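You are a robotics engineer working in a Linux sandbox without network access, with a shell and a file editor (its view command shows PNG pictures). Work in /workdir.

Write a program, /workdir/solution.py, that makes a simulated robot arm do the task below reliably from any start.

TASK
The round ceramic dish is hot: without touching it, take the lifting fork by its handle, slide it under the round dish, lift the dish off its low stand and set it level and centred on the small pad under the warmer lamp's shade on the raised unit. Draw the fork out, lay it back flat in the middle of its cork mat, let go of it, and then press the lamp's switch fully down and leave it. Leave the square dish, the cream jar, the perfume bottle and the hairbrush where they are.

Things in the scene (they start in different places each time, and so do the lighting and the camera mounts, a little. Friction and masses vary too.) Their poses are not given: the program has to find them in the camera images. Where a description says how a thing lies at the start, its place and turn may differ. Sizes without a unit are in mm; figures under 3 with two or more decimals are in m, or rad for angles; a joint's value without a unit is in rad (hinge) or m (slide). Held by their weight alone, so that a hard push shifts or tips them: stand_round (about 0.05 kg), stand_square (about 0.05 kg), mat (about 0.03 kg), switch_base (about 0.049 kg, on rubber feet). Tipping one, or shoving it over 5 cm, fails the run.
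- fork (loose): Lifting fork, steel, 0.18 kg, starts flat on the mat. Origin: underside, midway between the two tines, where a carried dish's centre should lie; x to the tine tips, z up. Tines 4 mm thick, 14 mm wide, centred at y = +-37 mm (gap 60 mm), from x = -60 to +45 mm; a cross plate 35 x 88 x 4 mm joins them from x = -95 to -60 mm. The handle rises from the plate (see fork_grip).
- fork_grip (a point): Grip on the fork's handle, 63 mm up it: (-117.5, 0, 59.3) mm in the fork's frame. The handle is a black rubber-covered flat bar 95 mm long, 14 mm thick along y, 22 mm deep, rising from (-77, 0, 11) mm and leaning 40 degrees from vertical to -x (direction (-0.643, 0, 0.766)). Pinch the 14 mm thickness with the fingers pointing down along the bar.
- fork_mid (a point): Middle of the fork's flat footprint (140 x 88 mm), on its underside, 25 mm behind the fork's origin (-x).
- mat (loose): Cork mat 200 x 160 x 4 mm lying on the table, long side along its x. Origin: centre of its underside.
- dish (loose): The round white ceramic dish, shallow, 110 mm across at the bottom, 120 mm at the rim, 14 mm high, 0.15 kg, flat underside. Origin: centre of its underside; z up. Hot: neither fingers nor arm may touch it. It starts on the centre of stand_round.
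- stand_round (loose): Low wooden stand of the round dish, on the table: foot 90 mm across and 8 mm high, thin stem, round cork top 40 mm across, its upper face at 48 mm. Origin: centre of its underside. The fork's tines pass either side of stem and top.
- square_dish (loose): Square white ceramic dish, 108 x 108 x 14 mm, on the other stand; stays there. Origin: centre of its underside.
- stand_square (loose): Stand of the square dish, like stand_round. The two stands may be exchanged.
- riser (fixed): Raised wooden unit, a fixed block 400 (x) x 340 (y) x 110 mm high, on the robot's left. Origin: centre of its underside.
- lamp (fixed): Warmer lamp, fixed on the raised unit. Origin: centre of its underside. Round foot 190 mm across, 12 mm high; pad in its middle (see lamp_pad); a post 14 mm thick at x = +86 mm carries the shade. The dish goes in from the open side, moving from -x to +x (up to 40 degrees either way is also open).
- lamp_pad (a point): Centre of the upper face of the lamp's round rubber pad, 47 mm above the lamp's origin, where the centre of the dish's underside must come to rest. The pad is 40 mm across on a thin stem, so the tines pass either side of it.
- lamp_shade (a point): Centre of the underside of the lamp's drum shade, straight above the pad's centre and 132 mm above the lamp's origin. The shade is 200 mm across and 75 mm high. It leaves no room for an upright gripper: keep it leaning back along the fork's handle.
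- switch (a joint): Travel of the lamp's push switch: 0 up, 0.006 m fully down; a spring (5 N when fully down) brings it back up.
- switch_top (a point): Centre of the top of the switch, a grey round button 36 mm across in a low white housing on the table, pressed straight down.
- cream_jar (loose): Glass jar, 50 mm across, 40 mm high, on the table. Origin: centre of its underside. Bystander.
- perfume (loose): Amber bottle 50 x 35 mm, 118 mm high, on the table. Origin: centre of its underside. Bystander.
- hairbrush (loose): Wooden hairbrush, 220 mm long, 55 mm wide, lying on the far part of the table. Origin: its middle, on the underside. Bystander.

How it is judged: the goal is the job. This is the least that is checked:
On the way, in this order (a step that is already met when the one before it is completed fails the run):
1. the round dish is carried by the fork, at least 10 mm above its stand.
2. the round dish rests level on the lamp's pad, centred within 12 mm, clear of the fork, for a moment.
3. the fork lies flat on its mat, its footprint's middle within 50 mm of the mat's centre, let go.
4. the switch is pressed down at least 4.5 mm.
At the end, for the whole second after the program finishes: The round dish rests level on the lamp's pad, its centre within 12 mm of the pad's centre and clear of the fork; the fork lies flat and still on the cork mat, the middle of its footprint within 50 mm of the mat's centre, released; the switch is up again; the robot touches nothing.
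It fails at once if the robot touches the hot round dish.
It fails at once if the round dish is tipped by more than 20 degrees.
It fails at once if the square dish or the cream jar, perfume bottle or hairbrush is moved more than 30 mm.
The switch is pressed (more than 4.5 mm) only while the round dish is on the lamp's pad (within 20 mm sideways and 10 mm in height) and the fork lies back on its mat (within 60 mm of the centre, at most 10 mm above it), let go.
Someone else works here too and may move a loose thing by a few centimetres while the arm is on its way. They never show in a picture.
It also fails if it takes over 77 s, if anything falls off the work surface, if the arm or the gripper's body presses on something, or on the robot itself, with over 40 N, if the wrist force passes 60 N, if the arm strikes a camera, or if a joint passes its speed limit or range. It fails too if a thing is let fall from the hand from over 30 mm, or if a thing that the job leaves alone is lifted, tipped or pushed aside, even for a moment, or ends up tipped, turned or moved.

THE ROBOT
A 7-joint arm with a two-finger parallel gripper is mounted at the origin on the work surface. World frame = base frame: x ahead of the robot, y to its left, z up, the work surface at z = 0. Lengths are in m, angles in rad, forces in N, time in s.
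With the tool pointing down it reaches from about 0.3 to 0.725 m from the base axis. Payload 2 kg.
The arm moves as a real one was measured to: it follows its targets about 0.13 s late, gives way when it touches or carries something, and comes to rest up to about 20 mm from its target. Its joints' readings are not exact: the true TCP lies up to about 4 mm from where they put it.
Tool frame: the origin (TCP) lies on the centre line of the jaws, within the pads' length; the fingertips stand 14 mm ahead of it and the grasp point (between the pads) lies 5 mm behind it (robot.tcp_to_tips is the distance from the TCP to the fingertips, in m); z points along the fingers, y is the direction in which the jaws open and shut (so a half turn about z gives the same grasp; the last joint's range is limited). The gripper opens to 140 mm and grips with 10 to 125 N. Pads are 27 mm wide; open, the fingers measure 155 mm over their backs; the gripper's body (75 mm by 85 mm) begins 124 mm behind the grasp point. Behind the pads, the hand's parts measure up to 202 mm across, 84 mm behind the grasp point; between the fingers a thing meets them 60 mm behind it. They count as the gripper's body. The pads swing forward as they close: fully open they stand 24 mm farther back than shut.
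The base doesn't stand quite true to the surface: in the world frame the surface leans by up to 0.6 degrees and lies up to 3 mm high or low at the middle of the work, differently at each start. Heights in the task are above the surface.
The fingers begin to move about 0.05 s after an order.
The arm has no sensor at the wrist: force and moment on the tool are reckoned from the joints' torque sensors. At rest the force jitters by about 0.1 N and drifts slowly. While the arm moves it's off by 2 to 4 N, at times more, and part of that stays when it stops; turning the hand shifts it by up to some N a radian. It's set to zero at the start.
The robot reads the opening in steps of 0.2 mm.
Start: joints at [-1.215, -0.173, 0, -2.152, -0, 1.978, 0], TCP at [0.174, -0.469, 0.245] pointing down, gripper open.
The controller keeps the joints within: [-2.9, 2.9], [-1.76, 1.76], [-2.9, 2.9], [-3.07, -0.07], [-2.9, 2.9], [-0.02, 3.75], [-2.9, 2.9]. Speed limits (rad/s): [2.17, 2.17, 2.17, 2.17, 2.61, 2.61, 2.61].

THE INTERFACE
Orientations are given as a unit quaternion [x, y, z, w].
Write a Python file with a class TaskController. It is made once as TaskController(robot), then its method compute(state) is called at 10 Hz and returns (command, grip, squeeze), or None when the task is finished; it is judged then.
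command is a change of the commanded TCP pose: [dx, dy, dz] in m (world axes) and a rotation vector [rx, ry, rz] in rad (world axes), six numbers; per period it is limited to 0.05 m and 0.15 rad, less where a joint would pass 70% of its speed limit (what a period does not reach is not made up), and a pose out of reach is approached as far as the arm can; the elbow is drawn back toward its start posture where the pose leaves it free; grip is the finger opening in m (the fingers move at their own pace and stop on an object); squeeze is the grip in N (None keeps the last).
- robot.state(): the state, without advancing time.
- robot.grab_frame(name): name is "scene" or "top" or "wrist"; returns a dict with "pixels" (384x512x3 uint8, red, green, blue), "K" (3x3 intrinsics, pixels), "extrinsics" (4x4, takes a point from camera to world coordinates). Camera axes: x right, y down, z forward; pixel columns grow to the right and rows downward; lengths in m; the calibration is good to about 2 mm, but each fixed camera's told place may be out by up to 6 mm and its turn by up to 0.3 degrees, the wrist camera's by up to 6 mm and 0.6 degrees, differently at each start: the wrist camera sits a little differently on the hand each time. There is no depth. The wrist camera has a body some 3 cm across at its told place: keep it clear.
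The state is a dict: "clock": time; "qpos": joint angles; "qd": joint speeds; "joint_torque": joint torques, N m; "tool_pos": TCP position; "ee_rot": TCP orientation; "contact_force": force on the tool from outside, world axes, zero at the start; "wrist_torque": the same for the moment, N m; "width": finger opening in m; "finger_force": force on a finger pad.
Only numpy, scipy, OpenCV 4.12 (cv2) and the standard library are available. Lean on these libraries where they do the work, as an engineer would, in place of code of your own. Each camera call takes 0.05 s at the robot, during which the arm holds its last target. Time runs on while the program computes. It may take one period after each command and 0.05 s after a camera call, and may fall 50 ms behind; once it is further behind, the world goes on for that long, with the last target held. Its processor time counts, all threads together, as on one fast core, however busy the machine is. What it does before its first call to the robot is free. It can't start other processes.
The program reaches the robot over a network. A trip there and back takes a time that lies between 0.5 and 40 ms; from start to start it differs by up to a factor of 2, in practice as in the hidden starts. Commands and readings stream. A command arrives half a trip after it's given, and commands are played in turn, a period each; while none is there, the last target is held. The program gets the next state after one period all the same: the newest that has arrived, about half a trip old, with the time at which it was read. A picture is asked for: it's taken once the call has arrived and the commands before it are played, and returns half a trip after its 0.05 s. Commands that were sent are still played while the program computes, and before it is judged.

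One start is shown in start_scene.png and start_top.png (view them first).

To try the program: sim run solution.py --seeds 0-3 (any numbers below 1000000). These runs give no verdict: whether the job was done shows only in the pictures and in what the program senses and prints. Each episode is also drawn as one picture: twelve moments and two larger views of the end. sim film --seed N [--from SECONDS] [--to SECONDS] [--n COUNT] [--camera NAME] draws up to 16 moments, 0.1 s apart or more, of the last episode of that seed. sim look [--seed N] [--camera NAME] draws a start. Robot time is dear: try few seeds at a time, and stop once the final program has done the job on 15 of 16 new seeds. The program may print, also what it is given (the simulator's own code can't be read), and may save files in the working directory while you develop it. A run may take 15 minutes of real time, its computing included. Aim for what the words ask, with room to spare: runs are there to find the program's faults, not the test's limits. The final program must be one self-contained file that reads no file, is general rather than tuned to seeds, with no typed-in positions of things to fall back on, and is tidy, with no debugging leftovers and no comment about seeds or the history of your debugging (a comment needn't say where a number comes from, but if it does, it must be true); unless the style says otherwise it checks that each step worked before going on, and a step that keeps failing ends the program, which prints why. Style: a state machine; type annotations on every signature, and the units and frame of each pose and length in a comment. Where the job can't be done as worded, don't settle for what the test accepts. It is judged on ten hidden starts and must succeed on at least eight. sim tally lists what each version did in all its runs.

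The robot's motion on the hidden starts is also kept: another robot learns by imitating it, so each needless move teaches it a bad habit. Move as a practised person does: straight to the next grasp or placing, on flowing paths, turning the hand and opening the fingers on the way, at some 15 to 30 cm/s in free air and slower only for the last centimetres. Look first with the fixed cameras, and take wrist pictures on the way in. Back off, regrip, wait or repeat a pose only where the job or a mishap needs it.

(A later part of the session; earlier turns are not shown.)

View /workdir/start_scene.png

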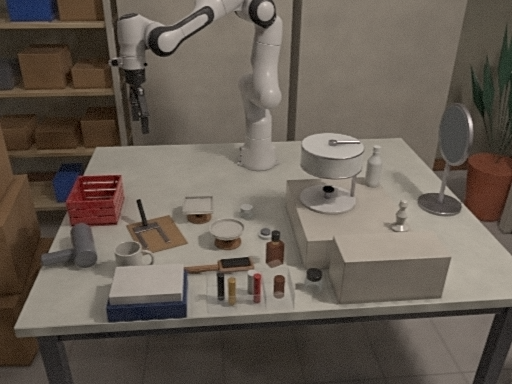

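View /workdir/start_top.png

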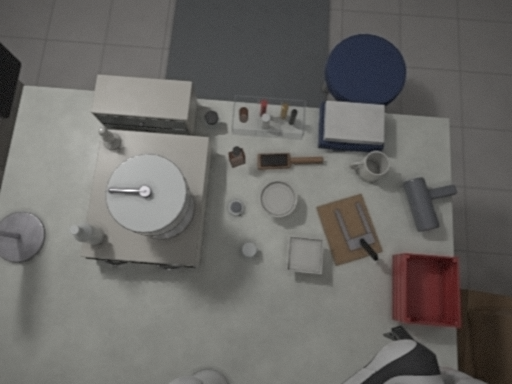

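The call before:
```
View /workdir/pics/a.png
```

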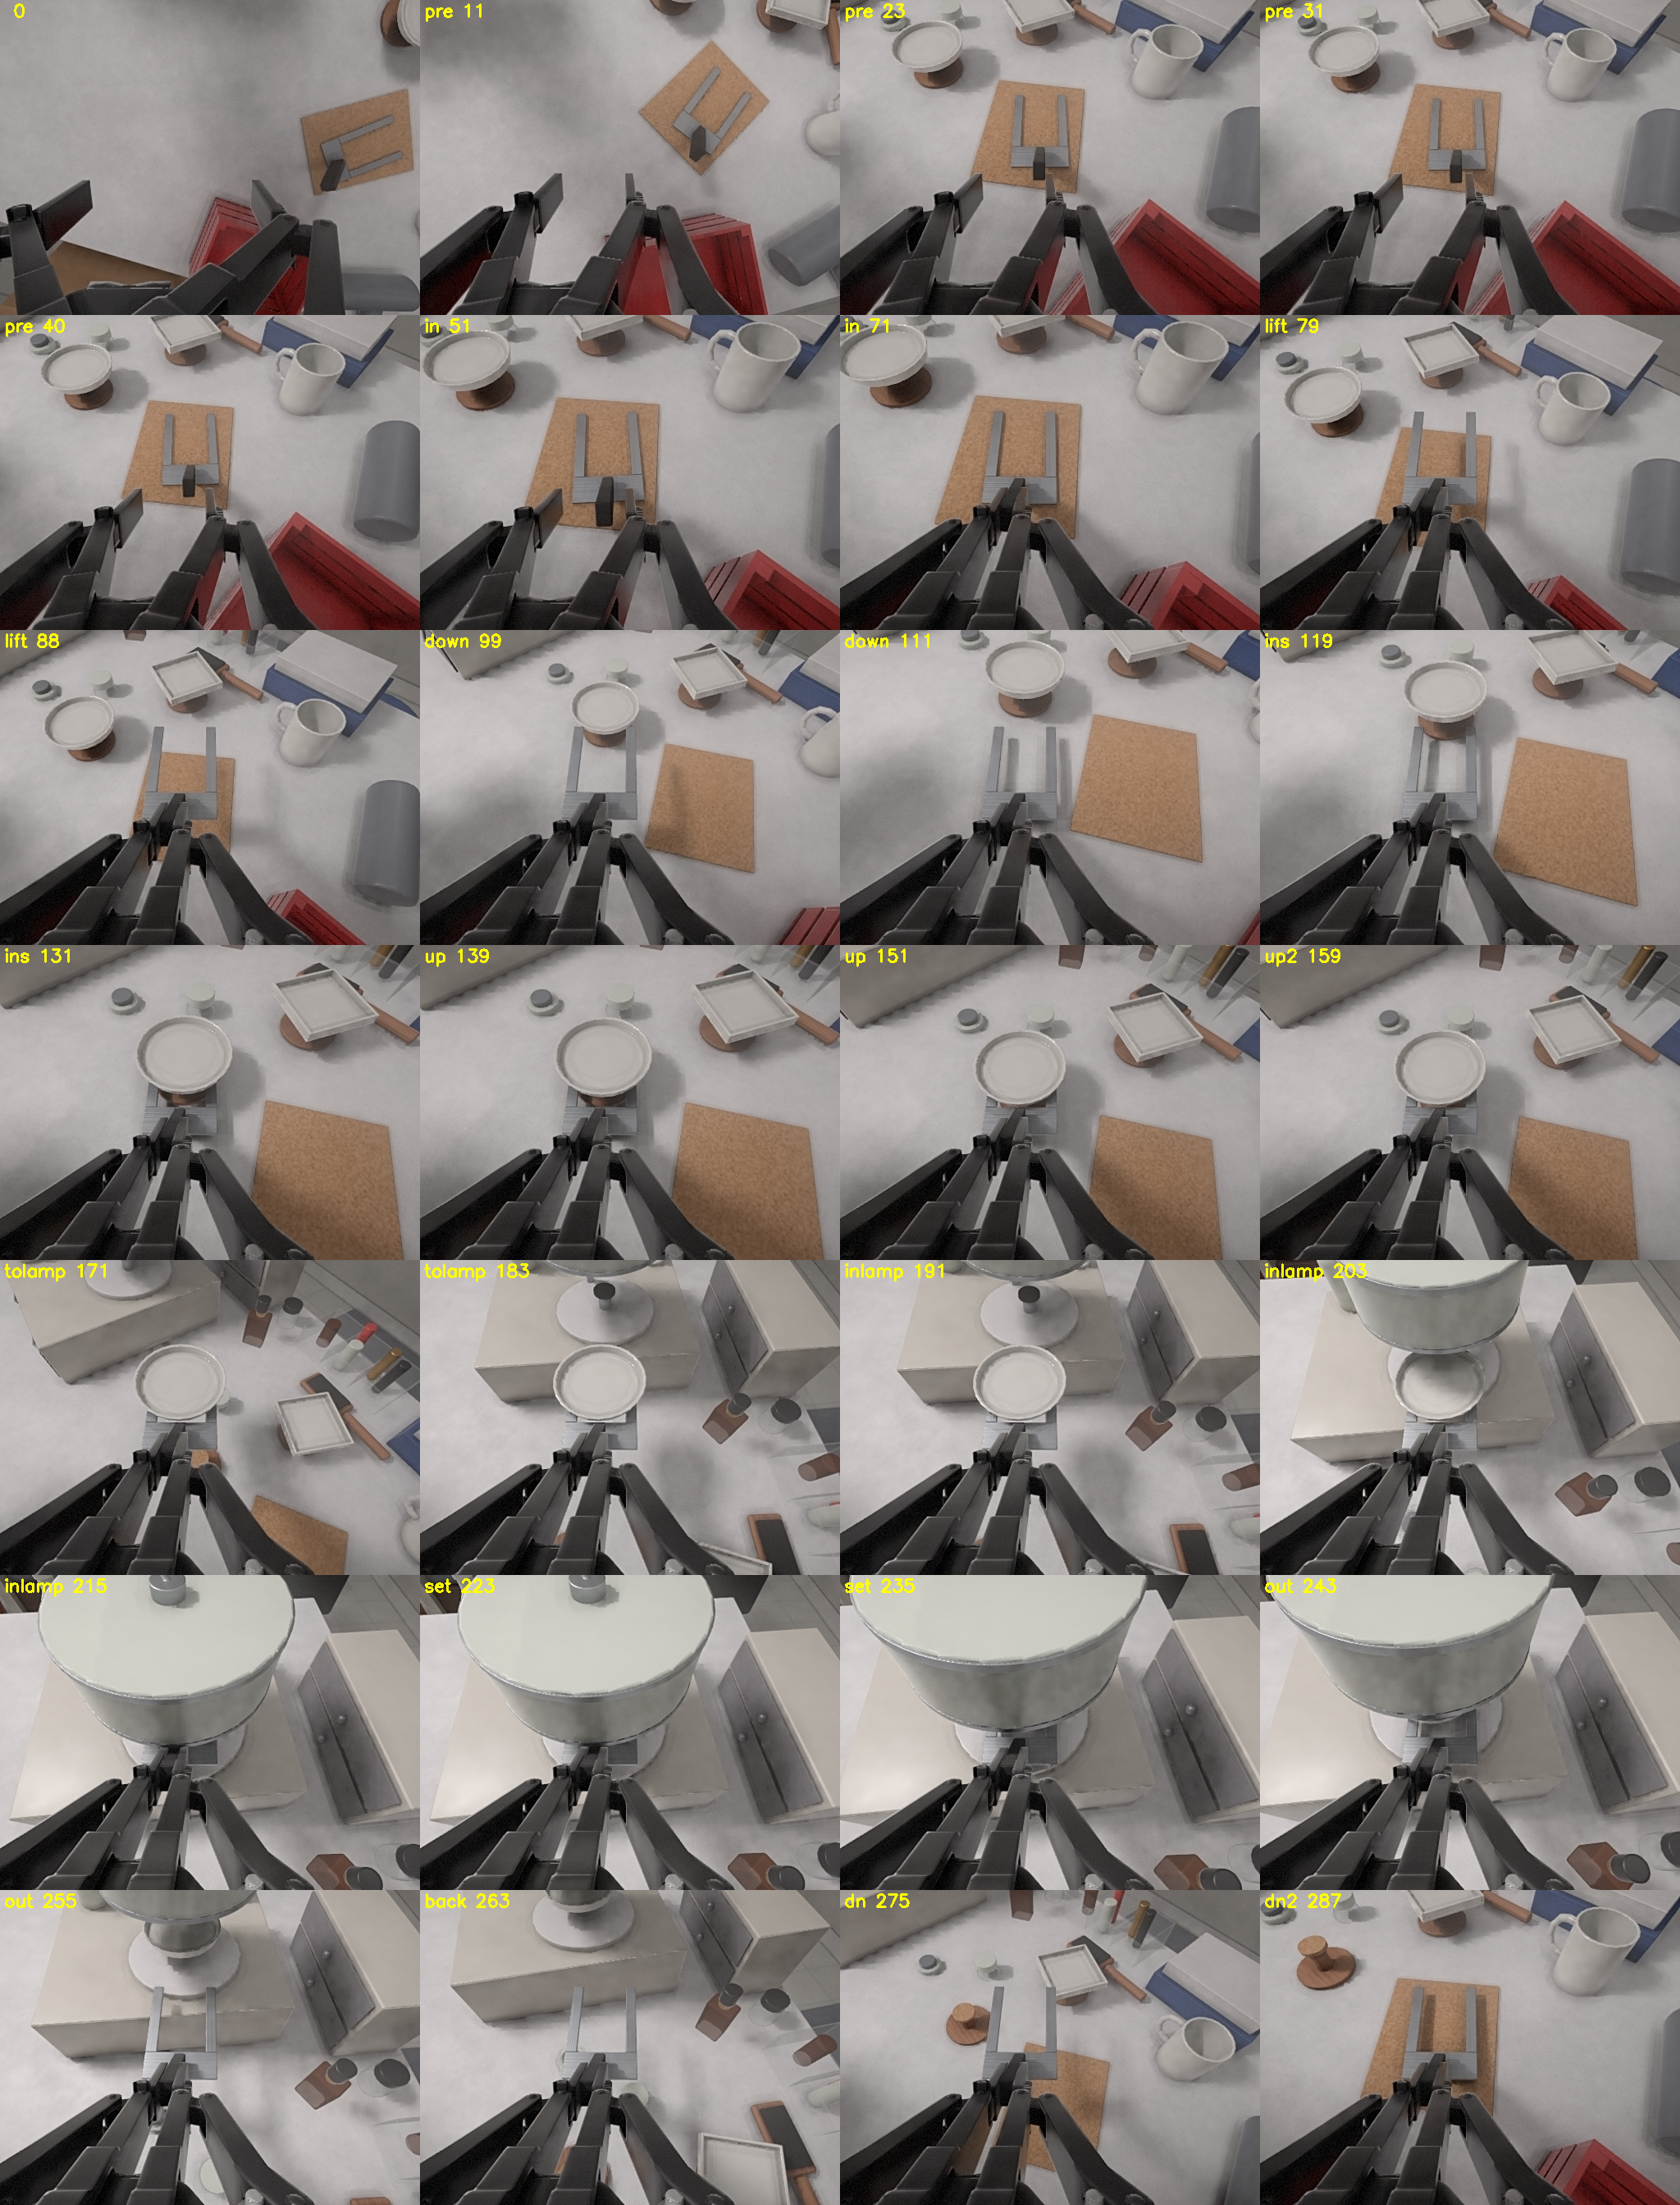

